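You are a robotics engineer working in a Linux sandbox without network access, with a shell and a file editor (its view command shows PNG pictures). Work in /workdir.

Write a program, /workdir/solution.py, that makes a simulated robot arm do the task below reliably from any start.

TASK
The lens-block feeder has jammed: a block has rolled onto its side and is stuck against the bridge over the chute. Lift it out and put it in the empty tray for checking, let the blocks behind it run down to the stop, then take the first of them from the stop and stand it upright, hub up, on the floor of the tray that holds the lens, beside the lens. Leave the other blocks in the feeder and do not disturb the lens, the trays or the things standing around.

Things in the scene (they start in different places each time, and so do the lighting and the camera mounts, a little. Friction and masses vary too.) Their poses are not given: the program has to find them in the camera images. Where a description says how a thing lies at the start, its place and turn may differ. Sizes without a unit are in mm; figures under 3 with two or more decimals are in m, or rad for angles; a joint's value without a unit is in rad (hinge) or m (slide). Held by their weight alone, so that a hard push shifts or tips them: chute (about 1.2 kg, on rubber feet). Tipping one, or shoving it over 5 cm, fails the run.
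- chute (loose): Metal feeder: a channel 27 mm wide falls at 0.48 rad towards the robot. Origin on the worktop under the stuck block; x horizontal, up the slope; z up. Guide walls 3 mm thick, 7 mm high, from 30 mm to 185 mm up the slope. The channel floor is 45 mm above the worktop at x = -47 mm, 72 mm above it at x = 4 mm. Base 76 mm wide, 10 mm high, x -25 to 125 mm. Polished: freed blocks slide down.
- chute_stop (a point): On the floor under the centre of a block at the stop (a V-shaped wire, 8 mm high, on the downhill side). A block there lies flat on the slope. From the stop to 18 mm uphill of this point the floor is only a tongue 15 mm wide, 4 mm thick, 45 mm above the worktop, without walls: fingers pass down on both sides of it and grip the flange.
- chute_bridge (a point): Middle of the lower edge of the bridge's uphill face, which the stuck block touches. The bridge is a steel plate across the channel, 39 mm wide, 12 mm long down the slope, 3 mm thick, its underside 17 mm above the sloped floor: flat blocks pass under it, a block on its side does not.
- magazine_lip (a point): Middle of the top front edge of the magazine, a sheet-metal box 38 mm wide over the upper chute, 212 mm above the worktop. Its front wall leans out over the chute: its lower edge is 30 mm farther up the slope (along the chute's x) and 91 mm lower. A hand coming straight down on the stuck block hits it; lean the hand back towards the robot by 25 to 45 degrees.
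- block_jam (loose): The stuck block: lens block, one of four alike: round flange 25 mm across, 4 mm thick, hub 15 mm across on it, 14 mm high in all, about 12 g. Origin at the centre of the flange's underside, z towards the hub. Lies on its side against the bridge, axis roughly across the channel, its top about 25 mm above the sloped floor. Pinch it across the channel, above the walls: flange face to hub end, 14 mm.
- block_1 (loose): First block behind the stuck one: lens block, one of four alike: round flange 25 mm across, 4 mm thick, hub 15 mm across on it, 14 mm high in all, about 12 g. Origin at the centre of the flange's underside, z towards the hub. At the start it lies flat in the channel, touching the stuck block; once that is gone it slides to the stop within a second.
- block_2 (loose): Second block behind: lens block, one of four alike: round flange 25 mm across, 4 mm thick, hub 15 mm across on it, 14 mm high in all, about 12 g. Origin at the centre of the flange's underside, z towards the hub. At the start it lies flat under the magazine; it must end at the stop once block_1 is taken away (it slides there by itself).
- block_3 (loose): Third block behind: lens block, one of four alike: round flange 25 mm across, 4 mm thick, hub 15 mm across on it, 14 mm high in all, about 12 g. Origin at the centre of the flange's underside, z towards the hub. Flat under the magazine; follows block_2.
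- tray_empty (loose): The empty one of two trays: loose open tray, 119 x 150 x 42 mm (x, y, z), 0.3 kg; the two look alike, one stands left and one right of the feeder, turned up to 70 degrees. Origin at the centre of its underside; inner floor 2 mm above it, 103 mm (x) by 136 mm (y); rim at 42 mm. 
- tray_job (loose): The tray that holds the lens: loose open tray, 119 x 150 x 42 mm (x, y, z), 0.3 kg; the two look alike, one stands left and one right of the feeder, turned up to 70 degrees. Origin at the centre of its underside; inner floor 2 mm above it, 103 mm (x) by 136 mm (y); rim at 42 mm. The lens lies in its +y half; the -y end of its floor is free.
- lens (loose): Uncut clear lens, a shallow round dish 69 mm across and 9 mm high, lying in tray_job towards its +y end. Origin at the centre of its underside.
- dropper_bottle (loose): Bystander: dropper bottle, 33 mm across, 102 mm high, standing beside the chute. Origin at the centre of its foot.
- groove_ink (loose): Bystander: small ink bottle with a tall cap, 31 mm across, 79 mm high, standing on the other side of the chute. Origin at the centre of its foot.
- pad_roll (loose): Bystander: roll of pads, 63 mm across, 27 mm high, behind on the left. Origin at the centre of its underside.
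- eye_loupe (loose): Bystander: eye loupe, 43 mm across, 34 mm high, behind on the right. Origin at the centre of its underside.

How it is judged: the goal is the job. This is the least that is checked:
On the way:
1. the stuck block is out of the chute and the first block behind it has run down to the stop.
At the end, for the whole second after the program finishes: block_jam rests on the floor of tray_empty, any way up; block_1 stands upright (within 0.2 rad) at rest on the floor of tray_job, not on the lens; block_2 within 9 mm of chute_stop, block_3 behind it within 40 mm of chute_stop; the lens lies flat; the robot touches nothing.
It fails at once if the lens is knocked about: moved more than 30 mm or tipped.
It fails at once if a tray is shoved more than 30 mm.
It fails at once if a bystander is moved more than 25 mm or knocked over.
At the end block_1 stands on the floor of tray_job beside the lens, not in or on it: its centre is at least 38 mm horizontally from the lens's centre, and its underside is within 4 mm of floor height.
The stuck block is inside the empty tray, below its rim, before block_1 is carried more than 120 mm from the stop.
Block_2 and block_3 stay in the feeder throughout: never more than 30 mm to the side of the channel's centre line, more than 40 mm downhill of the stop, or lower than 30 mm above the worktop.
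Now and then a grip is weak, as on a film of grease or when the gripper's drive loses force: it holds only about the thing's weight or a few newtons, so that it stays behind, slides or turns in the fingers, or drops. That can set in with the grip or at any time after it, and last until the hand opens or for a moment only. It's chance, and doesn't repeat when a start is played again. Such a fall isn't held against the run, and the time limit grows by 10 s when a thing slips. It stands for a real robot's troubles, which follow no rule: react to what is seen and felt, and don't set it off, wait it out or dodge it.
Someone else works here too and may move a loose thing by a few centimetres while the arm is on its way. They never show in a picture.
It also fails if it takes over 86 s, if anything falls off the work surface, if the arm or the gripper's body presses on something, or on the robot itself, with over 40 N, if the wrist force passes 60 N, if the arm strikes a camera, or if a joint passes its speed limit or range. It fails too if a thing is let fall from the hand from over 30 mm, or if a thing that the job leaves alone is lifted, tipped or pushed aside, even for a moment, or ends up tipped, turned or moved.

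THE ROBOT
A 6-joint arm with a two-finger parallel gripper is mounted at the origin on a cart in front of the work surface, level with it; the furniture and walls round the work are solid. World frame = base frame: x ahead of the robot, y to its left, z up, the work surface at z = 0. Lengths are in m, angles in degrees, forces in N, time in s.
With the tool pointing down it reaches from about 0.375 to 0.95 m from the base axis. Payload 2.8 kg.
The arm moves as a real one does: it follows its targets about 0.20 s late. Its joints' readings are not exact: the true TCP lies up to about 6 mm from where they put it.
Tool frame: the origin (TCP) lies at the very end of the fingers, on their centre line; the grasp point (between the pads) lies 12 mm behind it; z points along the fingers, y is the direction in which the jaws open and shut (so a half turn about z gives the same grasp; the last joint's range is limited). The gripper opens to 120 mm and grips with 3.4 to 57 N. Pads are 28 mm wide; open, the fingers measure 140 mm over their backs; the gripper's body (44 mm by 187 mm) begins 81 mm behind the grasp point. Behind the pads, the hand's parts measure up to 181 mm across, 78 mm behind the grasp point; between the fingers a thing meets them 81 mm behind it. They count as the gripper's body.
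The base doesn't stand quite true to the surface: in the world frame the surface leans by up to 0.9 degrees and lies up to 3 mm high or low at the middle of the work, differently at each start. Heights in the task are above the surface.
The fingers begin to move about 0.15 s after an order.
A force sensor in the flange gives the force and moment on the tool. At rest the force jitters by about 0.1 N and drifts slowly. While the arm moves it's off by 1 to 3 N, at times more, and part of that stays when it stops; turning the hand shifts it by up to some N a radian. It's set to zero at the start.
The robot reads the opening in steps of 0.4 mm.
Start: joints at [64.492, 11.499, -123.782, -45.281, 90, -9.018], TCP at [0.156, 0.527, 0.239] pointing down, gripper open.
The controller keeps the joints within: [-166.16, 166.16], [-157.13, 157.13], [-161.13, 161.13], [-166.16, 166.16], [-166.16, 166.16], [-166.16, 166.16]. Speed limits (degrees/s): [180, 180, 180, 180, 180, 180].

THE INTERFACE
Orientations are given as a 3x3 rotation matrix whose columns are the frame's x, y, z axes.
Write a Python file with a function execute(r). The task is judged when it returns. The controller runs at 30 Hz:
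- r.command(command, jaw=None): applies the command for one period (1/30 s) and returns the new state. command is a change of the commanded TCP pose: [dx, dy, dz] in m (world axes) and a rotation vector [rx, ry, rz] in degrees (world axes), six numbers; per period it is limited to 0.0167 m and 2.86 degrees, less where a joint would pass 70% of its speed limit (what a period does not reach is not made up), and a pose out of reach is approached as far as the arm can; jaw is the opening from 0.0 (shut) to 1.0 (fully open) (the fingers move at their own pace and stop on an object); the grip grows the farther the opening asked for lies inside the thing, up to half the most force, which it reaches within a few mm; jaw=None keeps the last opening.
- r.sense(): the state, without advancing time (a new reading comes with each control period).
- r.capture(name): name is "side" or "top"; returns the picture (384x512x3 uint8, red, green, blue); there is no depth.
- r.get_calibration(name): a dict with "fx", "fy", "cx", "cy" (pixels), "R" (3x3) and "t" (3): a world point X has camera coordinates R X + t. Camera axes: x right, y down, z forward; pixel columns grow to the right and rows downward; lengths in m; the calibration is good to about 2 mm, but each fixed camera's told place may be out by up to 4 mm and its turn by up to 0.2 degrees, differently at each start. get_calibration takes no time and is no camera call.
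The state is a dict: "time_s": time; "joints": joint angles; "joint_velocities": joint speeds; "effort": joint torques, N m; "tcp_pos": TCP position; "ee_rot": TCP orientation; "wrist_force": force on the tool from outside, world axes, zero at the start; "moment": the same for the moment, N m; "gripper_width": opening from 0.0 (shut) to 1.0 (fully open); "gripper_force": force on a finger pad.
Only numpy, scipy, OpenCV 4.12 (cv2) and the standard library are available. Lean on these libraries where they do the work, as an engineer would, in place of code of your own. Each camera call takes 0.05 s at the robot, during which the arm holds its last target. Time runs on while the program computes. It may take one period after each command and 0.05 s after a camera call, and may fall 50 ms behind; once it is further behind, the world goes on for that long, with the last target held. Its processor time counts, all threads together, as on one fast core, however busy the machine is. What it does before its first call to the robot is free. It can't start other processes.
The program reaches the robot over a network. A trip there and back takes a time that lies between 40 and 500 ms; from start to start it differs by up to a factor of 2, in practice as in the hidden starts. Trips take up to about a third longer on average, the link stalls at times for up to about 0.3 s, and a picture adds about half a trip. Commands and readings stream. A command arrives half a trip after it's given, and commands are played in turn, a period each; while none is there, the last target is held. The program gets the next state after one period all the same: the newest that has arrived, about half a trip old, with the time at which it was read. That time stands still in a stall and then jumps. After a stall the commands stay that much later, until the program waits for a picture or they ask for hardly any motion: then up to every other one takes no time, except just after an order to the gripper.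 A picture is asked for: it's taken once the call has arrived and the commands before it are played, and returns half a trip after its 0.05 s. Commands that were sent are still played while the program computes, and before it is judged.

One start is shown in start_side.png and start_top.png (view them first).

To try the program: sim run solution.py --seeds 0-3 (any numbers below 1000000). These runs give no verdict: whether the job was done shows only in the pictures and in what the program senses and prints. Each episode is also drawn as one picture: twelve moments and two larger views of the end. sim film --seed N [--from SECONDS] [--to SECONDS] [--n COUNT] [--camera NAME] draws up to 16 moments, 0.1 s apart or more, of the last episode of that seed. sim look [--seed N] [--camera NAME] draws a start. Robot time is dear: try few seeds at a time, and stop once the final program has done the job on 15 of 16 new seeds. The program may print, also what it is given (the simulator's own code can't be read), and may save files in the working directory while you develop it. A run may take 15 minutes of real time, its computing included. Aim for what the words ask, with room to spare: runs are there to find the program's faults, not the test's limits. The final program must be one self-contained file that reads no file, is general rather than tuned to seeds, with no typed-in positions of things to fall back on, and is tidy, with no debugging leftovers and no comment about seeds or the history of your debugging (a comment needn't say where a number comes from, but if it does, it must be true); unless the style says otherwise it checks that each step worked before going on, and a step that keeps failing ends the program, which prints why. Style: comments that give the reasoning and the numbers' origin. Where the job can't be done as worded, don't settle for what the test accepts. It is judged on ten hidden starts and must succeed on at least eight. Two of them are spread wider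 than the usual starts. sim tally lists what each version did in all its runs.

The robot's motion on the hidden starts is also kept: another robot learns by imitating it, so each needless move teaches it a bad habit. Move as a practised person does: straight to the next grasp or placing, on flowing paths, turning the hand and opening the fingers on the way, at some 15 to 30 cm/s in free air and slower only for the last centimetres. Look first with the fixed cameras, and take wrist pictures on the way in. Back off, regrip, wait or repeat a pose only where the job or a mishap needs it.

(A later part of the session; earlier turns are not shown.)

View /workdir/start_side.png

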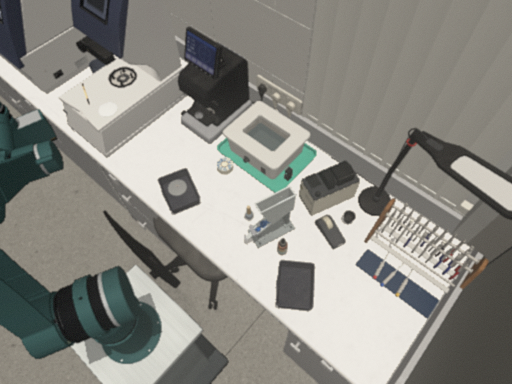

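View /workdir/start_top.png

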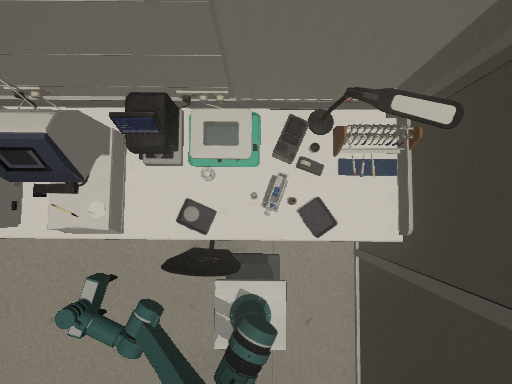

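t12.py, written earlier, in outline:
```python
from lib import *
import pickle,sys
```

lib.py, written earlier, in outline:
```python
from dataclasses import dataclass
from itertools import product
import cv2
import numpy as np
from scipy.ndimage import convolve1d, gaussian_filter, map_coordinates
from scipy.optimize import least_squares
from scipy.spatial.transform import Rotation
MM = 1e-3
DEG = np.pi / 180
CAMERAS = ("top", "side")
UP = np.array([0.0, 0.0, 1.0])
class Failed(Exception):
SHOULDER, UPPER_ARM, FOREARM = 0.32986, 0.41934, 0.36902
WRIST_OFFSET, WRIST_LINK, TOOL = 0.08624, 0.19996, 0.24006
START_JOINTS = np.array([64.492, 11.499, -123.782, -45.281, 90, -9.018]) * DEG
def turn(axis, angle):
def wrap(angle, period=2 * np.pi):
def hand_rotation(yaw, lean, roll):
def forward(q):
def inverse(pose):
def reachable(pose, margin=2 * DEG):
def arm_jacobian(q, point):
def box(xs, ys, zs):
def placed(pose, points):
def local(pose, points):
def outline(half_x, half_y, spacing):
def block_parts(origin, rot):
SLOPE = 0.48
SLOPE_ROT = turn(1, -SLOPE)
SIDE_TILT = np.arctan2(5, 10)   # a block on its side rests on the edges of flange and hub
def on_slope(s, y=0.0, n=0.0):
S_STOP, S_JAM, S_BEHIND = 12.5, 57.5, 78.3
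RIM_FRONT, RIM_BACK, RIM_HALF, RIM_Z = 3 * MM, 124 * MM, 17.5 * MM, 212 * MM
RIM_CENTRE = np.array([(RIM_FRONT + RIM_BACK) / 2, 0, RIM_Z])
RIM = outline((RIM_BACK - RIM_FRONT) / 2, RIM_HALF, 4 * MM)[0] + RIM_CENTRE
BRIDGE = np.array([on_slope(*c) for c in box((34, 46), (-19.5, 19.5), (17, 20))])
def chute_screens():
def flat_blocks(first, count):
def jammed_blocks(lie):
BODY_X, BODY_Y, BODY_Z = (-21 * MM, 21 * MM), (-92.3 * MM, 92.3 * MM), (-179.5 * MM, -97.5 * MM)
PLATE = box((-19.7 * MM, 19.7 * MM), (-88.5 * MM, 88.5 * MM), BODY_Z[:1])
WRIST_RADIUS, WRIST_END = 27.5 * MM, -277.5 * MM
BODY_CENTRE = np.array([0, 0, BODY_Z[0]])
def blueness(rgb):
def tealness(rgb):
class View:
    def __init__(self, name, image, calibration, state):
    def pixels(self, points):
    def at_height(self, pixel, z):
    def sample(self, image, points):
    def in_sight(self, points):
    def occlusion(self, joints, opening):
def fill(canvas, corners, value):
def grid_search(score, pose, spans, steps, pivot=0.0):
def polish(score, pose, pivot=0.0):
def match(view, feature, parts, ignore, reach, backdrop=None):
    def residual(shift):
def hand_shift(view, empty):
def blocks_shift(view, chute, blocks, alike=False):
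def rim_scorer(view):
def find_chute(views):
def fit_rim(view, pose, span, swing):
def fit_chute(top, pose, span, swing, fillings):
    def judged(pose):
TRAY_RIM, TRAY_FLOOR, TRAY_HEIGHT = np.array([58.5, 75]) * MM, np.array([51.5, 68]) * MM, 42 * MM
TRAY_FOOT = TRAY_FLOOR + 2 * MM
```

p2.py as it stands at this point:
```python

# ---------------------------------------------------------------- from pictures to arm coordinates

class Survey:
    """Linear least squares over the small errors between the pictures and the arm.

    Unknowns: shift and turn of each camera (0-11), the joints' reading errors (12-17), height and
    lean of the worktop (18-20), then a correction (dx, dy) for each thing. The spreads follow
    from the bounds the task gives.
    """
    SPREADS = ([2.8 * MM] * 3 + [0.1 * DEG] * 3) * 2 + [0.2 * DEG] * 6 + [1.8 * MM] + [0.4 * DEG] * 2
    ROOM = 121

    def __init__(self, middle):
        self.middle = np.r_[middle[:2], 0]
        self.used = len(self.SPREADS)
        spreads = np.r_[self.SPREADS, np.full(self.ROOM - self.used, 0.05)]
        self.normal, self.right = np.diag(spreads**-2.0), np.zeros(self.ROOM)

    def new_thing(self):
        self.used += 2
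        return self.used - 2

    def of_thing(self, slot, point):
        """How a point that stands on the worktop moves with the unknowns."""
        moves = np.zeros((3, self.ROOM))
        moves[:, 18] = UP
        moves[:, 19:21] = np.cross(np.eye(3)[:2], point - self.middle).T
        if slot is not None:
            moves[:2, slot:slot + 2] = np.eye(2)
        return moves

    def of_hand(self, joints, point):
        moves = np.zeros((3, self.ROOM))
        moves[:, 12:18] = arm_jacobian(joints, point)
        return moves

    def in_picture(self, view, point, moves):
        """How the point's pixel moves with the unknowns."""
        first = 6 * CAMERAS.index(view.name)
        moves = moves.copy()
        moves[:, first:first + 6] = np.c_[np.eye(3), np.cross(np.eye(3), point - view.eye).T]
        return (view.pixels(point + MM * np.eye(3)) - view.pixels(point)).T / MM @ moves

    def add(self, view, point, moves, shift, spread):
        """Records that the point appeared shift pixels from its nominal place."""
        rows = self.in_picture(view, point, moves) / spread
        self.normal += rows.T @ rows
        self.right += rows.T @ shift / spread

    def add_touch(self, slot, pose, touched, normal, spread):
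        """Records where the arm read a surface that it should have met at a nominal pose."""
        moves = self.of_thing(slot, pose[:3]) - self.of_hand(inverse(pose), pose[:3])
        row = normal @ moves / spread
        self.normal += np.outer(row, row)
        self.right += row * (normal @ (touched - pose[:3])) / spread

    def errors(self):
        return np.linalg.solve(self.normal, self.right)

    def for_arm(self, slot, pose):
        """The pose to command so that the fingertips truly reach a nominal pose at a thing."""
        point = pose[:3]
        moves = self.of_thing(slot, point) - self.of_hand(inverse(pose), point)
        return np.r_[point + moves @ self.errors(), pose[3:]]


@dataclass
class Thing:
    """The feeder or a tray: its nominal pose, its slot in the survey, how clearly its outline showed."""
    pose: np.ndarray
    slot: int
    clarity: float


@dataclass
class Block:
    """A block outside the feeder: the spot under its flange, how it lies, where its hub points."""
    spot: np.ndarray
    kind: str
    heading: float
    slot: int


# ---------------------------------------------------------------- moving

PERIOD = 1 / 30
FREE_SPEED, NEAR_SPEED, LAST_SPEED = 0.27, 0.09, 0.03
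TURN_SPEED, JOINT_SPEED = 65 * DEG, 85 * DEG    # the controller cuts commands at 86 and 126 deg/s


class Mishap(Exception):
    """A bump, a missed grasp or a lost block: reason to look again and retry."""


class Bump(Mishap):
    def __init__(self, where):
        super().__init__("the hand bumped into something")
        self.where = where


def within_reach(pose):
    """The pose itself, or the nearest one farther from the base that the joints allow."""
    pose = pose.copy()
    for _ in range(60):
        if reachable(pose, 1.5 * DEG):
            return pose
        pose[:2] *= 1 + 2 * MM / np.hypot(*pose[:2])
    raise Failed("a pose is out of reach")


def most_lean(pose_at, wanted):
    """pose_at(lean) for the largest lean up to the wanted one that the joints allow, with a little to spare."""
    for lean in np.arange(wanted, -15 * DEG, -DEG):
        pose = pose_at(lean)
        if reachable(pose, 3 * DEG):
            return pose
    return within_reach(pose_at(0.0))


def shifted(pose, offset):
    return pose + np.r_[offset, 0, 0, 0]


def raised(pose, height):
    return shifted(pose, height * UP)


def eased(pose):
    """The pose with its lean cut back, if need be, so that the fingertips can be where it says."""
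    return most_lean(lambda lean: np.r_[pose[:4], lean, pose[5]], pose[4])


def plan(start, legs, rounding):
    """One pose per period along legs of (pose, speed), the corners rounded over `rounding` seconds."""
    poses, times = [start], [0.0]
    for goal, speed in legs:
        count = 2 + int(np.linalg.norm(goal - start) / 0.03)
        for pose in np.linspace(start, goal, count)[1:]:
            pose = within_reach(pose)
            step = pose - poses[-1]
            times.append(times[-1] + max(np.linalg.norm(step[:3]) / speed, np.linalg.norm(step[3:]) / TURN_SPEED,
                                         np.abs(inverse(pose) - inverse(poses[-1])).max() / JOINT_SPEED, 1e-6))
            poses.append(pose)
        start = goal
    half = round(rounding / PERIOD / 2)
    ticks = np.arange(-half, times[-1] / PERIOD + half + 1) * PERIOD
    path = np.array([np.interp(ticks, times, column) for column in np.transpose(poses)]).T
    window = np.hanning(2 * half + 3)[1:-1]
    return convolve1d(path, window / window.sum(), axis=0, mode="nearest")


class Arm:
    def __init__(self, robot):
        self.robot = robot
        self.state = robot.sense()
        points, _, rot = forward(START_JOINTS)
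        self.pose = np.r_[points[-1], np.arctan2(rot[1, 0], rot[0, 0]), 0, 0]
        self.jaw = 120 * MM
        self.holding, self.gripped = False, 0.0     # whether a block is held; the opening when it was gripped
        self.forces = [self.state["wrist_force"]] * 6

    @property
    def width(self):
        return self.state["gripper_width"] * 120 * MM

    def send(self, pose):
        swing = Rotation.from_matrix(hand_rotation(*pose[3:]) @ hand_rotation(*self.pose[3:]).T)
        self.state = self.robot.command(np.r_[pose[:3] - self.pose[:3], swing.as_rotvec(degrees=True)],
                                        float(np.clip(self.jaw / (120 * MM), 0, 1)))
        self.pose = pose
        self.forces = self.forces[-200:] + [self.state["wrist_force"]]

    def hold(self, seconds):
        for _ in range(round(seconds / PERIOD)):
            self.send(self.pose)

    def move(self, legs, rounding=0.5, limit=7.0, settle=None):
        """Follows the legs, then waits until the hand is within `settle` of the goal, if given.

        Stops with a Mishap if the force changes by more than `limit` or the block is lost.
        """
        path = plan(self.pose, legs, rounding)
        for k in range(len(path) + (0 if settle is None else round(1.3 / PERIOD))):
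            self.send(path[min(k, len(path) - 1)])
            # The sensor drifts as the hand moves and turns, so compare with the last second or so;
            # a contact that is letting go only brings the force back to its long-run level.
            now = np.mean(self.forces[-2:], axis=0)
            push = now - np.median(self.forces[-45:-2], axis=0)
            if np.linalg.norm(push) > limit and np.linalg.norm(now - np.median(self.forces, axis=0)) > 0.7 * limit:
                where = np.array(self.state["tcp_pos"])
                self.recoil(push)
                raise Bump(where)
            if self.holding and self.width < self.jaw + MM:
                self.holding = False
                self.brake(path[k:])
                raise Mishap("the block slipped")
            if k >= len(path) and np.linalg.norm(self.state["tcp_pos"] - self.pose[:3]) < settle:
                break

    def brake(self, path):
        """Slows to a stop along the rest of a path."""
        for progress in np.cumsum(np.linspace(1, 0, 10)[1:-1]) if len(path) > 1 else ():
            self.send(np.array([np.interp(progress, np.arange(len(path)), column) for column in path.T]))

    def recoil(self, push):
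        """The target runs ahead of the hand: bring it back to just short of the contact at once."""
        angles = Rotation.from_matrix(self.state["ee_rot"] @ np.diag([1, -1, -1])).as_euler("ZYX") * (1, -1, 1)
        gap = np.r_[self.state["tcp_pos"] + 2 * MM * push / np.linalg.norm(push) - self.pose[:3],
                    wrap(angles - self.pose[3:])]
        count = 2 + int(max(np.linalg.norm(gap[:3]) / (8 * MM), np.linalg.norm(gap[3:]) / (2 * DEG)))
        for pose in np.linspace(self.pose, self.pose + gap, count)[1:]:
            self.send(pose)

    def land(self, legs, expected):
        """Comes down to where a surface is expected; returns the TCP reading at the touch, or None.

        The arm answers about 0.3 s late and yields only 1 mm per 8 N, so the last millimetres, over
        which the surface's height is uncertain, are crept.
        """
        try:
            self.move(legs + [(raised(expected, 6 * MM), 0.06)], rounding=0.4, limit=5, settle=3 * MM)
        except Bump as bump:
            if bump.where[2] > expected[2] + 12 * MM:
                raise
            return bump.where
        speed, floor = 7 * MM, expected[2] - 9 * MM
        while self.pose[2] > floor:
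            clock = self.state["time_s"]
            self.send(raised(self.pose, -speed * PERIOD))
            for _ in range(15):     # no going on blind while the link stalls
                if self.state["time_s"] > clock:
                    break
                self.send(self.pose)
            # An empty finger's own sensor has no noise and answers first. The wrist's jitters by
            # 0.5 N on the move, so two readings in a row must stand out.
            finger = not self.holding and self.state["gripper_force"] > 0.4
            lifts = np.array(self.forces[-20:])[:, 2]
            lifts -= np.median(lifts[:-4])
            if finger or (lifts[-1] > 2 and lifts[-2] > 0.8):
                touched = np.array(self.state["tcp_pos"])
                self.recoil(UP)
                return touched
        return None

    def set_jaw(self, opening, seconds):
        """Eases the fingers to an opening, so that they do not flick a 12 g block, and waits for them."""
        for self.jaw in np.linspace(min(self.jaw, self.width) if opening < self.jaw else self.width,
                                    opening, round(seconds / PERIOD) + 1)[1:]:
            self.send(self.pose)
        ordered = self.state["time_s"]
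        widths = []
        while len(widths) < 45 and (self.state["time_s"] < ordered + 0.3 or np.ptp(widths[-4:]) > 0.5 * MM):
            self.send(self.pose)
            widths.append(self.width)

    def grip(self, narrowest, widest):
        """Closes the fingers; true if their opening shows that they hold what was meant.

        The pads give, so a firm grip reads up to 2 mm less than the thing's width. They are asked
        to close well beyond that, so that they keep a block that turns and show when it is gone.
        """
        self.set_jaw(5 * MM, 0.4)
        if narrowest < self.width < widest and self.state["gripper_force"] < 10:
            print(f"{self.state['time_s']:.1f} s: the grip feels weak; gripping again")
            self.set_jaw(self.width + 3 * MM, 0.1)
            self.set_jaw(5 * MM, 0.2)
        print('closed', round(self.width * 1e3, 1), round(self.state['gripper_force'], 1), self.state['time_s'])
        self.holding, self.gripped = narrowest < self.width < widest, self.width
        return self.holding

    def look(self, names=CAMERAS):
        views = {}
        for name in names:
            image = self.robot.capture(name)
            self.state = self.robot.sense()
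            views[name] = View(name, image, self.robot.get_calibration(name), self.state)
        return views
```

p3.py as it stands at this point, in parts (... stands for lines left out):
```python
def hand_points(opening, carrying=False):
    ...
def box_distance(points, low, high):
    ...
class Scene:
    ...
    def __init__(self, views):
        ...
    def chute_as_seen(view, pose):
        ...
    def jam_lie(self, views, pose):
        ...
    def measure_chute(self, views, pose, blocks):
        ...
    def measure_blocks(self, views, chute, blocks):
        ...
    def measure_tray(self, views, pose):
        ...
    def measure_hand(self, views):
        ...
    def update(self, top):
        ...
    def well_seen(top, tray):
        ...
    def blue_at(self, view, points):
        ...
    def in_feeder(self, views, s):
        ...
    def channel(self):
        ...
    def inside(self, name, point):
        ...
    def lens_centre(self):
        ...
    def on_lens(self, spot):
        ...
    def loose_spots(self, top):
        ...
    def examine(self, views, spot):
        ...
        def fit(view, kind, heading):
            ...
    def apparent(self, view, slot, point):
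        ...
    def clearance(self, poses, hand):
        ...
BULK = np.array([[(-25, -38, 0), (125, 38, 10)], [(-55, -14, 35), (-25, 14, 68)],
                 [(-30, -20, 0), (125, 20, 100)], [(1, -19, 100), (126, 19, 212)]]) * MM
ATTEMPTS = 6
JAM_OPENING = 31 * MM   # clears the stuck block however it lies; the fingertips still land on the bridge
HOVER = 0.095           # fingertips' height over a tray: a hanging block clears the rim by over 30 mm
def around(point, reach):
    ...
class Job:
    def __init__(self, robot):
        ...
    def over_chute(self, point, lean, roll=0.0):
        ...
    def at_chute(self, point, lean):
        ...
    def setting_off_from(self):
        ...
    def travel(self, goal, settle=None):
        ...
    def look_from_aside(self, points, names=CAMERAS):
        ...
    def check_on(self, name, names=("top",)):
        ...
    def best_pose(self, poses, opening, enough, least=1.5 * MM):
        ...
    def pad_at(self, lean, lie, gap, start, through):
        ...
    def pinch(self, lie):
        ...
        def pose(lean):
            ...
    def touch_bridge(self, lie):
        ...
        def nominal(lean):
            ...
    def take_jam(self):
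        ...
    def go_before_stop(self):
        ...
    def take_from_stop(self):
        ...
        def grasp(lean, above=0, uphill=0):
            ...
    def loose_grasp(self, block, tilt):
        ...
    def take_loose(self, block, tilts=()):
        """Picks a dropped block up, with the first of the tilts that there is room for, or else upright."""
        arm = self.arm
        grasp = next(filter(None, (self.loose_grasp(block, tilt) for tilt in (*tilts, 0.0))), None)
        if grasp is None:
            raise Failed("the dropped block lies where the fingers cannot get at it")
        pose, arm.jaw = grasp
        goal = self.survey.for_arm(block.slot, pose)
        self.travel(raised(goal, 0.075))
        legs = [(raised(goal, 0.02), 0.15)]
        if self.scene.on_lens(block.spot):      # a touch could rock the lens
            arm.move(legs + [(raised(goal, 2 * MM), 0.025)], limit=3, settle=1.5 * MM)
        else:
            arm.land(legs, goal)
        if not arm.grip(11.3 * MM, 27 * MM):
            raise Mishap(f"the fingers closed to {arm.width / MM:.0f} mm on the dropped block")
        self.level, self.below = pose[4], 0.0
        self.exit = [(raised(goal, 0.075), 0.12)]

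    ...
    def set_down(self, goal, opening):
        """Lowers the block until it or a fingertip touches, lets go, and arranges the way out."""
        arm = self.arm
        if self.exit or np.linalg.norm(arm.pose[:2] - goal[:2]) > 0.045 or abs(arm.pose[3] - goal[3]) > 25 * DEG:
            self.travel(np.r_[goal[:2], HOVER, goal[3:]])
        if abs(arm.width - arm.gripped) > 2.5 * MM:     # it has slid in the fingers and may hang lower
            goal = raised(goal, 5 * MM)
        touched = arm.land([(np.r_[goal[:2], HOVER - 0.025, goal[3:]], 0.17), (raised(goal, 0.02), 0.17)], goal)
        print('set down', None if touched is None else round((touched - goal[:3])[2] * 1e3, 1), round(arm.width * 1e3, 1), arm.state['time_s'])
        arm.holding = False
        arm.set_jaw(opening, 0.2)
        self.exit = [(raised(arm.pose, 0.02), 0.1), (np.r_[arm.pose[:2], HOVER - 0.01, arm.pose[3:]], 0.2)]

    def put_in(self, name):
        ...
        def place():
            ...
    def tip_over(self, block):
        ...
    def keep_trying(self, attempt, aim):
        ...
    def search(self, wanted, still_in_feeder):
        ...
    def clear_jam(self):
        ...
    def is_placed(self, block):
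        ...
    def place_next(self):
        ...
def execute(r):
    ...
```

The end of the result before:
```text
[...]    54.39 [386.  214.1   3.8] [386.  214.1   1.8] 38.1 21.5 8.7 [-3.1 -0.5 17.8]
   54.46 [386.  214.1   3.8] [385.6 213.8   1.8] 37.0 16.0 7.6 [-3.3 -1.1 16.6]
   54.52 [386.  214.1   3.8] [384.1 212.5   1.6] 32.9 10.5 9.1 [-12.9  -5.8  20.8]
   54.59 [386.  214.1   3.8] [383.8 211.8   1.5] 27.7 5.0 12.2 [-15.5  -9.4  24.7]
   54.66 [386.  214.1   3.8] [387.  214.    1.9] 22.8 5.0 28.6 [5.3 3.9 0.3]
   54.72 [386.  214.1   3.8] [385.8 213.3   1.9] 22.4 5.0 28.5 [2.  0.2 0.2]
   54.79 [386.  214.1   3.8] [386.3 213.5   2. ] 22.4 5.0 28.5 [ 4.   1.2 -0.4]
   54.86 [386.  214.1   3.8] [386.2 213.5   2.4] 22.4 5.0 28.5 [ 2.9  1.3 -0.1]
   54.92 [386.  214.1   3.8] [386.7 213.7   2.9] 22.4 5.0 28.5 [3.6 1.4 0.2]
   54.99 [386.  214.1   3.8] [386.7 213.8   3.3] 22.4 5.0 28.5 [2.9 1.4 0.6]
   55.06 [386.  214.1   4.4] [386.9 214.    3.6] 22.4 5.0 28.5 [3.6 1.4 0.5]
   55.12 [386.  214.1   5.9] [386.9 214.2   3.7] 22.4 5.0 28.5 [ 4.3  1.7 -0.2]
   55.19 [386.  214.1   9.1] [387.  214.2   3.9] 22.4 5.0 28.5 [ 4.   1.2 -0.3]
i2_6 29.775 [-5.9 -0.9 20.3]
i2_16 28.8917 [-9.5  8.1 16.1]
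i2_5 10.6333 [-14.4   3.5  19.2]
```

```bash
cd /workdir; python3 -c "
from t12 import *
show('i2_5',6.5,12.5,3,True)
d=pickle.load(open('data/i2_5.pkl','rb'));L=d['log']
ks=[i for i in range(1,len(L)) if d['cmd'][i][1]*120<5.1 and d['cmd'][i-1][1]*120>=5.1]
print([L[k]['time_s'] for k in ks])
for k in ks[1:2]:
  for i in range(k-14,k+40): l=L[i];print(round(l['time_s'],2),round(l['gripper_width']*120,1),round(d['cmd'][i][1]*120,1),round(l['gripper_force'],1))
"
```

```bash
cd /workdir; python3 -c "
from t12 import *
show('i2_13',28.6,30.6,2)
"; ls data | tr '\n' ' '
```

```text
i2_5 [504.5 -10.5 -23.8] -1 [(array([-0.7, -0.3]), np.float64(0.8848838983968217)), (array([-0.5, -1.8]), np.float64(0.8081164155128203))]
[-2.1 -1.8 -3. ]
   6.53 [55.2  0.1 29.9] [-23.9 -34.   15. ] 31.0 0.0 [0. 0. 0.]
   6.63 [54.8  0.2 29.3] [-23.9 -34.   15. ] 31.0 0.0 [-0.  -0.8 -0.2]
   6.73 [54.5  0.2 28.7] [-23.9 -34.   15. ] 31.0 0.0 [ 0.4 -1.4  0.1]
   6.83 [54.2  0.2 28. ] [-23.9 -34.   15. ] 31.0 0.0 [ 0.3 -1.1 -0.3]
   6.93 [53.9  0.2 27.4] [-23.9 -34.   15. ] 31.0 0.0 [-0.3 -0.8 -0.3]
   7.03 [53.5  0.2 26.8] [-23.9 -34.   15. ] 31.0 0.0 [-0.7 -1.1 -0.3]
   7.13 [53.2  0.2 26.2] [-23.9 -34.   15. ] 31.0 0.0 [-0.4 -1.2 -0.1]
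   7.23 [52.9  0.2 25.6] [-23.9 -34.   15. ] 31.0 0.1 [-0.6 -1.3 -0.1]
   7.33 [52.7  0.1 25.1] [-23.9 -34.   15. ] 31.0 0.5 [-0.6 -1.7  1.2]
   7.43 [52.6  0.  24.7] [-23.9 -34.1  15. ] 31.0 1.2 [ 0.1 -2.1  2.6]
   7.53 [52.5 -0.1 24.3] [-23.9 -34.1  15. ] 31.0 1.9 [ 0.2 -2.   3.6]
   7.63 [52.5 -0.1 24.3] [-23.9 -34.1  15. ] 31.0 1.8 [ 0.1 -2.1  3.5]
   7.73 [53.  -0.  24.7] [-23.9 -34.1  15. ] 31.0 0.9 [-1.8 -2.1  0.6]
   7.83 [55.1  0.  25.8] [-23.9 -34.4  15.1] 31.0 0.0 [-1.1 -0.6 -0.6]
   7.93 [57.  -1.1 26.2] [-23.9 -34.4  15. ] 31.0 0.0 [-0.7 -0.6 -0.3]
   8.03 [58.7 -2.4 26.4] [-23.9 -34.5  15. ] 31.0 0.0 [-0.8 -0.3 -0. ]
   8.13 [60.9 -3.2 25.1] [-23.9 -34.7  15. ] 31.0 0.0 [-1.2 -0.2  0.4]
   8.23 [63.7 -3.4 23.4] [-23.9 -35.   15. ] 31.0 0.0 [-0.6 -0.6 -0.4]
   8.33 [66.1 -3.3 21.5] [-24.  -35.3  15.1] 31.0 0.0 [-0.2 -0.2  1.1]
   8.43 [65.6 -3.4 17.7] [-23.9 -35.3  15. ] 31.0 0.0 [-0.2 -0.6  0.3]
   8.53 [64.7 -3.5 15. ] [-23.9 -35.1  15. ] 31.0 0.0 [-0.3 -0.5  0.2]
   8.63 [64.1 -3.5 13.6] [-23.9 -35.1  15. ] 31.0 0.0 [-0.3 -0.5  0. ]
   8.73 [63.8 -3.5 13.1] [-23.9 -35.   15. ] 31.0 0.0 [-0.2 -0.7  0.2]
   8.83 [63.7 -3.6 12.8] [-23.9 -35.   15. ] 30.6 0.0 [-0.  -1.   0.7]
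   8.93 [63.7 -3.6 12.7] [-23.9 -35.   15. ] 25.8 0.0 [-0.4 -1.3  0.6]
   9.03 [63.6 -3.6 12.7] [-23.9 -35.   15. ] 19.4 0.0 [-0.3 -1.2  0.2]
   9.13 [63.7 -3.6 12.6] [-23.9 -35.   15. ] 13.5 26.8 [ 0.3 -0.2  0.1]
   9.23 [63.7 -3.6 12.6] [-23.9 -35.   15. ] 13.5 26.6 [ 0.4 -0.7  0.4]
   9.33 [64.5 -3.2 13.6] [-23.9 -35.2  15.1] 12.0 28.9 [ 1.8 -1.9  7.2]
   9.43 [64.4 -3.1 13.6] [-23.9 -35.2  15.1] 12.0 29.1 [ 1.6 -2.1  8.6]
   9.53 [64.4 -3.1 13.6] [-23.9 -35.2  15.1] 12.0 29.2 [ 1.9 -2.4  9.1]
   9.63 [64.4 -3.1 13.6] [-23.9 -35.2  15.1] 12.0 29.1 [ 2.  -2.5  8.8]
   9.73 [64.4 -3.1 13.6] [-24.  -35.2  15.2] 12.0 29.1 [ 1.8 -2.4  8.8]
   9.83 [64.4 -3.1 13.6] [-24.  -35.2  15.2] 12.0 29.1 [ 1.6 -2.3  8.9]
   9.93 [64.5 -3.1 13.6] [-24.  -35.2  15.2] 12.0 29.1 [ 1.5 -2.2  8.5]
   10.03 [64.5 -3.1 13.6] [-24.  -35.2  15.2] 12.0 29.1 [ 1.4 -2.2  8.5]
   10.13 [64.5 -3.1 13.6] [-24.  -35.2  15.3] 12.0 29.1 [ 1.5 -1.7  8.4]
   10.23 [64.  -3.3 13.8] [-24.  -35.1  15.3] 12.0 28.7 [6.8 1.5 0.9]
   10.33 [62.2 -5.7 16.1] [-24.  -34.7  15. ] 11.6 28.2 [ 3.8 -0.7 -3.4]
   10.43 [61.2 -6.1 23.8] [-24.  -34.6  15. ] 11.6 28.4 [ 4.8  0.5 -0.9]
   10.53 [61.  -6.3 28. ] [-24.3 -34.4  15. ] 11.6 28.7 [ 0.6 -0.4  2.9]
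   10.63 [64.7 -4.1 26.2] [-24.3 -35.1  15.5] 12.0 30.6 [-5.5 -2.1 23.3]
   10.73 [64.5 -5.9 16.4] [-24.3 -34.8  15. ] 11.6 28.4 [-0.6 -3.5 -0.6]
   10.83 [65.6 -4.1 15.6] [-24.2 -35.1  15.3] 11.6 29.4 [-2.2 -2.2 12. ]
   10.93 [66.  -3.5 15.5] [-24.1 -35.3  15.4] 12.0 29.6 [-2.3 -3.2 15.6]
   11.03 [66.1 -3.4 15.5] [-24.1 -35.3  15.4] 12.0 29.7 [-2.7 -3.6 16.9]
   11.13 [66.1 -3.4 15.5] [-24.1 -35.3  15.4] 12.0 29.7 [-2.3 -3.4 16.3]
   11.23 [66.  -3.2 15.5] [-24.  -35.3  15.4] 12.0 29.5 [-0.  -2.5 13.1]
   11.33 [65.9 -3.2 15.7] [-24.  -35.3  15.4] 12.0 29.3 [-0.2 -2.1  9.8]
   11.43 [65.9 -3.2 15.7] [-24.  -35.3  15.4] 11.6 29.2 [-1.  -2.2  8.6]
   11.53 [65.9 -3.2 15.7] [-24.  -35.3  15.4] 11.6 29.1 [-0.7 -1.6  7.9]
   11.63 [65.9 -3.2 15.7] [-24.  -35.3  15.4] 11.6 29.1 [-1.  -1.   7.5]
   11.73 [66.  -3.2 15.8] [-24.  -35.3  15.4] 11.6 29.1 [-0.8 -1.4  7.2]
   11.83 [65.2 -3.4 16. ] [-24.  -35.2  15.4] 11.6 28.7 [ 0.1 -0.5  2.8]
   11.93 [62.  -4.2 18. ] [-24.  -34.8  15.3] 11.6 28.3 [ 0.6 -0.4 -2.9]
   12.03 [62.3 -5.3 26.1] [-24.  -35.   15.2] 11.6 28.5 [ 3.6 -2.4 -0.1]
   12.13 [60.7 -6.4 35.6] [-24.8 -34.3  15. ] 11.6 28.2 [ 1.4 -1.6  0.3]
   12.23 [55.2 -0.2 43.5] [-25.7 -32.5  14.4] 12.0 28.5 [ 0.6 -2.1  0.3]
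   12.33 [47.  11.7 49.4] [-26.9 -29.7  13.3] 12.0 28.5 [-0.9 -0.9  1.4]
   12.43 [37.7 26.8 54.1] [-28.3 -26.4  12.1] 12.0 28.5 [ 0.1 -0.8 -0.8]
[8.9667, 20.2167, 21.3167, 22.6]
19.75 37.0 37.0 0.0
19.78 37.0 37.0 0.0
19.82 37.0 37.0 0.0
19.85 37.0 34.3 0.0
19.88 37.0 31.7 0.0
19.92 37.0 29.0 0.0
19.95 37.0 26.3 0.0
19.98 37.0 23.7 0.0
20.02 37.0 21.0 0.0
20.05 37.0 18.3 0.0
20.08 36.6 15.7 0.0
20.12 35.1 13.0 0.0
20.15 32.9 10.3 0.0
20.18 30.6 7.7 0.0
20.22 28.0 5.0 0.2
20.25 25.4 5.0 0.3
20.28 23.2 5.0 28.8
20.32 22.8 5.0 28.5
20.35 22.8 5.0 28.5
20.38 22.8 5.0 28.5
20.42 22.8 5.0 28.5
20.45 22.8 5.0 28.5
20.48 23.2 5.0 12.0
20.52 23.5 5.0 6.7
20.55 23.5 5.0 5.8
20.58 23.9 5.0 5.6
20.62 23.9 5.0 5.6
20.65 23.9 24.9 5.6
20.68 23.9 25.9 5.6
20.72 23.9 26.9 5.5
20.75 23.9 26.9 5.5
20.78 23.9 26.9 5.5
20.82 23.9 26.9 5.5
20.85 23.9 26.9 5.5
20.88 23.9 26.9 2.4
20.92 24.7 26.9 0.9
20.95 25.4 26.9 0.5
20.98 26.2 26.9 0.3
21.02 26.5 26.9 0.2
21.05 26.9 26.9 0.2
21.08 26.9 26.9 0.2
21.12 26.9 26.9 0.1
21.15 26.9 23.3 0.1
21.18 26.9 19.6 0.1
21.22 26.9 16.0 0.1
21.25 26.9 12.3 0.1
21.28 26.9 8.7 0.1
21.32 26.9 5.0 0.1
21.35 26.9 5.0 0.1
21.38 26.5 5.0 0.6
21.42 24.7 5.0 1.4
21.45 22.8 5.0 28.5
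21.48 22.8 5.0 28.5
21.52 22.8 5.0 28.5
```

```text
i2_13 [458.3 -53.  -15.9] -1 [(array([-0.4, -0.8]), np.float64(0.9578453821415692)), (array([-0.5, -0.7]), np.float64(0.9275943294470739))]
[-0. -0. -0.]
   28.62 [403.9 197.8  13.6] [-50.  45.  -0.] 38.1 0.0 [0. 0. 0.]
   28.68 [403.8 197.8  13.1] [-50.  45.  -0.] 38.1 0.0 [-0.2 -0.3  0.4]
   28.75 [404.2 197.8  12.7] [-50.  45.   0.] 38.1 0.0 [ 0.3 -0.9  0.2]
   28.82 [404.5 197.8  12.3] [-50.   45.    0.1] 38.1 0.0 [ 0.1 -0.3 -0.5]
   28.88 [404.3 197.8  11.8] [-50.  45.   0.] 38.1 0.0 [-0.4 -0.4 -0.2]
   28.95 [404.3 197.8  11.3] [-50.  45.   0.] 38.1 0.0 [ 0.3 -0.5 -0.2]
   29.02 [404.2 197.8  10.8] [-50.  45.   0.] 38.1 0.0 [ 0.7 -0.6 -0.5]
   29.08 [404.1 197.8  10.3] [-50.  45.  -0.] 38.1 0.0 [ 0.8 -0.3 -0. ]
   29.15 [404.2 197.8  10. ] [-50.  45.   0.] 38.1 1.8 [-0.9 -1.4  3.6]
   29.22 [404.2 197.9   9.7] [-50.1  45.    0. ] 38.1 4.6 [-2.1 -2.6  9. ]
   29.28 [404.2 197.9   9.6] [-50.1  45.    0. ] 38.1 7.5 [-3.1 -4.3 14.2]
   29.35 [404.2 197.9   9.6] [-50.1  45.    0. ] 38.1 7.2 [-3.2 -4.3 13.5]
   29.42 [404.1 197.8   9.6] [-50.1  45.   -0. ] 37.0 8.6 [-4.9 -5.1 15.6]
   29.48 [403.7 197.5   9.5] [-50.2  45.   -0.1] 32.9 10.1 [-6.6 -6.8 19. ]
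   29.55 [403.8 197.7   9.5] [-50.1  45.   -0.1] 27.7 8.9 [-5.5 -6.1 17.4]
   29.62 [403.9 197.8   9.5] [-50.1  45.   -0. ] 22.4 16.6 [-5.  -5.2 16.4]
   29.68 [403.9 197.8   9.5] [-50.1  45.   -0. ] 21.7 27.7 [-5.3 -5.9 16.2]
   29.75 [403.8 197.8   9.5] [-50.1  45.   -0. ] 21.7 27.6 [-5.3 -5.5 16.5]
   29.82 [403.8 197.8   9.5] [-50.1  45.   -0. ] 21.7 27.6 [-5.6 -5.5 16.5]
   29.88 [403.8 197.8   9.5] [-50.1  45.   -0. ] 21.7 27.6 [-4.9 -5.7 16.4]
   29.95 [403.8 197.8   9.5] [-50.1  45.   -0. ] 21.7 27.6 [-4.9 -5.6 16.8]
   30.02 [403.8 197.8   9.5] [-50.1  45.   -0. ] 21.7 27.6 [-5.  -5.3 16.7]
   30.08 [403.8 197.8   9.5] [-50.1  45.   -0. ] 21.7 27.5 [-5.4 -5.1 15.9]
   30.15 [403.8 197.8   9.6] [-50.2  45.1  -0. ] 21.7 27.4 [-5.5 -3.8 15.2]
   30.22 [403.8 197.7   9.6] [-50.2  45.1  -0. ] 21.7 27.6 [-5.8 -3.7 15.1]
   30.28 [403.8 197.7   9.6] [-50.2  45.1  -0. ] 21.7 27.8 [-5.8 -3.5 15. ]
   30.35 [403.9 197.7   9.6] [-50.2  45.1  -0. ] 21.7 27.8 [-6.  -3.5 15. ]
   30.42 [403.8 197.7   9.6] [-50.2  45.1  -0. ] 21.7 27.7 [-5.9 -3.2 14.9]
   30.48 [403.8 197.7   9.6] [-50.2  45.1  -0. ] 21.7 27.8 [-5.9 -3.4 15.1]
   30.55 [403.9 197.7   9.6] [-50.2  45.1  -0. ] 21.7 27.8 [-6.2 -3.4 15. ]
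ex1.pkl ex2.pkl i1_0.pkl i1_1.pkl i1_2.pkl i1_3.pkl i1_4.pkl i1_5.pkl i1_6.pkl i1_7.pkl i2_13.pkl i2_16.pkl i2_5.pkl i2_6.pkl i2_7.pkl i2_9.pkl rim.pkl rim2.pkl s0.pkl s1.pkl s10.pkl s11.pkl s12.pkl s13.pkl s14.pkl s15.pkl s16.pkl s17.pkl s18.pkl s19.pkl s2.pkl s3.pkl s4.pkl s5.pkl s6.pkl s7.pkl s8.pkl s9.pkl x1_2.pkl x1_3.pkl x1_4.pkl x1_5.pkl x1_6.pkl x1_7.pkl x2_3.pkl x2_4.pkl x2_5.pkl x2_6.pkl x3_0.pkl x3_1.pkl x3_10.pkl x3_11.pkl x3_12.pkl x3_13.pkl x3_14.pkl x3_15.pkl x3_2.pkl x3_3.pkl x3_8.pkl x3_9.pkl x4_10.pkl x4_14.pkl x4_15.pkl
```

```bash
cd /workdir; python3 - <<'E'
import re
p=open('p2.py').read()
p=p.replace('''FREE_SPEED, NEAR_SPEED, LAST_SPEED = 0.27, 0.09, 0.03
''','''FREE_SPEED, NEAR_SPEED = 0.27, 0.09
''')
p=p.replace('''        self.forces = [self.state["wrist_force"]] * 6
''','''        self.forces = [self.state["wrist_force"]] * 6   # the last 1.5 s of readings
        self.unloaded = self.forces[0]                  # the reading when the hand was last free
''')
p=p.replace("self.forces[-200:] +","self.forces[-44:] +")
old=p[p.index("        path = plan(self.pose, legs, rounding)\n"):p.index("            if self.holding and self.width < self.jaw + MM:")]
p=p.replace(old,'''        path = plan(self.pose, legs, rounding)
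        load = self.forces[-1] - self.unloaded
        for k in range(len(path) + (0 if settle is None else round(1.3 / PERIOD))):
            self.send(path[min(k, len(path) - 1)])
            # The sensor drifts as the hand moves and turns, so compare with the last second or so.
            # A load that was there at the start and is now letting go is no bump.
            now, lately = np.mean(self.forces[-2:], axis=0), np.median(self.forces[:-2], axis=0)
            new = now - self.unloaded
            new -= load * np.clip(new @ load / (load @ load + 1e-9), 0, 1)
            if np.linalg.norm(now - lately) > limit and np.linalg.norm(new) > 0.7 * limit:
                where, self.unloaded = np.array(self.state["tcp_pos"]), lately
                self.recoil(now - lately)
                raise Bump(where)
''')
p=p.replace('''self.pose[:3]) < settle:
                break

''','''self.pose[:3]) < settle:
                break
        self.unloaded = np.median(self.forces[-6:], axis=0)

''')
p=p.replace('''    def set_jaw(self''','''    def unload(self):
        """After a landing, waits until the hand no longer presses: fingers that move while they
        press wedge themselves. Joint friction can keep it down, so it then rises a little more."""
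        for k in range(round(1.2 / PERIOD)):
            if k >= 4 and self.forces[-1][2] < self.unloaded[2] + 2.5:
                return
            self.send(raised(self.pose, 3 * MM * PERIOD * (k * PERIOD > 0.4)))

    def set_jaw(self''')
open('p2.py','w').write(p)

p=open('p3.py').read()
p=p.replace('''            arm.land(legs, goal)
''','''            arm.land(legs, goal)
            arm.unload()
''')
p=p.replace('''        arm.holding = False
        arm.set_jaw(opening, 0.2)''','''        arm.unload()
        arm.holding = False
        arm.set_jaw(opening, 0.2)''')
open('p3.py','w').write(p)
E
cat t11.py; python3 - <<'E'
import sys;sys.path.insert(0,'/workdir')
import pickle,numpy as np
from lib import *
np.set_printoptions(precision=1,suppress=True,linewidth=220)
for f in ['x4_10','x4_15','x3_9']:
    d=pickle.load(open(f'/workdir/data/{f}.pkl','rb'));L=d['log']
    C=np.cumsum([c[0][:3] for c in d['cmd']],axis=0)+forward(START_JOINTS)[0][-1]
    ks=[i for i in range(1,len(L)) if d['cmd'][i][1]*120>5.1 and d['cmd'][i-1][1]*120<=5.1]
    for k in ks:
      print(f)
      for i in range(k-12,k+24,2): l=L[i];print('  ',round(l['time_s'],2),C[i]*1e3,l['tcp_pos']*1e3,round(l['gripper_width']*120,1),round(d['cmd'][i][1]*120,1),round(l['gripper_force'],1),l['wrist_force']-L[k-20]['wrist_force'])
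E
```

```text
from lib import *
import pickle,copy,time
np.set_printoptions(precision=1,suppress=True,linewidth=220)
rng=np.random.default_rng(0);from collections import Counter;C=Counter()
for s in (0,1,2,3,8,9,11,12,13,15):
    d=pickle.load(open(f'data/x3_{s}.pkl','rb'));W=[View(n,im,d['cal'][n],st) for n,im,st in d['pics']]
    sc=Scene(dict(top=W[0],side=W[1]))
    for v in W[2:]:
        if v.name!='top':continue
        things=dict(sc.trays,chute=sc.chute)
        k=min(things,key=lambda k:np.linalg.norm(things[k].pose[:2]-v.tcp[:2]));true=things[k].pose.copy()
        if v.tcp[2]>.135 and k!='chute': continue
        for i in range(6):
            c=copy.copy(sc);c.survey=copy.deepcopy(sc.survey);c.trays=copy.deepcopy(sc.trays);c.chute=copy.deepcopy(sc.chute)
            a=rng.uniform(0,6.28);dp=np.r_[np.array([np.cos(a),np.sin(a)])*rng.uniform(.015,.045),rng.uniform(-.15,.15)]*(i>0)
            (c.chute if k=='chute' else c.trays[k]).pose+=dp
            lost=c.update(v);e=(c.chute if k=='chute' else c.trays[k]).pose-true
            r='lost' if lost else 'ok' if np.linalg.norm(e[:2])<.004 and abs(e[2])<.06 else 'BAD'
            C[k,i>0,r]+=1
            if r=='BAD' or (i==0 and r!='ok'): print(s,k,dp*[1e3,1e3,57],e*[1e3,1e3,57],r)
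print(C)
x3_9
   13.82 [ 412.4 -259.3   16.1] [ 412.4 -259.2   18.5] 12.7 4.3 26.5 [ 0.3 -0.1  0.2]
   13.89 [ 412.4 -259.3   15.7] [ 412.5 -259.3   18. ] 12.7 4.3 26.5 [ 0.3 -0.1  0.1]
   13.96 [ 412.4 -259.3   15.2] [ 412.4 -259.2   17.5] 12.7 4.3 26.5 [ 0.5 -0.4  0.1]
   14.03 [ 412.4 -259.3   14.7] [ 412.4 -259.2   17. ] 12.7 4.3 26.5 [ 0.1 -0.1  0.5]
   14.09 [ 412.4 -259.3   14.3] [ 412.5 -259.3   16.6] 12.7 4.3 26.5 [0.3 0.1 0.5]
   14.16 [ 412.4 -259.3   13.8] [ 412.6 -259.4   16.3] 12.7 4.3 26.6 [0.2 0.5 2.6]
   14.22 [ 412.6 -259.4   18.3] [ 412.8 -259.6   16.2] 12.7 15.8 26.7 [-0.   1.1  4.3]
   14.29 [ 412.6 -259.4   18.3] [ 413.  -259.9   16.1] 12.7 21.9 26.8 [-0.5  1.5  7.3]
   14.36 [ 412.6 -259.4   18.3] [ 413.2 -260.1   15.9] 12.7 28.0 27.0 [-0.4  1.7  9.5]
   14.42 [ 412.6 -259.4   18.3] [ 413.3 -260.2   16. ] 12.7 31.0 26.9 [-0.5  1.4  8.1]
   14.49 [ 412.6 -259.4   18.3] [ 413.3 -260.1   15.9] 13.1 31.0 0.1 [ 1.1 -0.7  2.8]
   14.56 [ 412.6 -259.4   18.3] [ 412.4 -259.4   15. ] 17.2 31.0 0.0 [ 0.2  1.1 -0.6]
   14.62 [ 412.6 -259.4   18.3] [ 413.2 -260.    16. ] 22.1 31.0 0.0 [ 1.4 -0.7  0.3]
   14.69 [ 412.6 -259.4   18.3] [ 413.  -259.9   16.6] 28.4 31.0 0.0 [ 0.5 -0.2  0.4]
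   14.76 [ 412.6 -259.4   18.3] [ 413.3 -260.3   17.5] 30.3 31.0 0.0 [ 0.  -0.2  0.6]
   14.82 [ 412.6 -259.4   18.3] [ 413.4 -260.3   17.9] 31.0 31.0 0.0 [-0.4  0.5  0.1]
   14.89 [ 412.6 -259.4   18.3] [ 413.5 -260.4   18.2] 31.0 31.0 0.0 [0.1 0.6 0.5]
   14.96 [ 412.6 -259.4   18.3] [ 413.6 -260.4   18.5] 31.0 31.0 0.0 [0.4 0.4 0.1]
```

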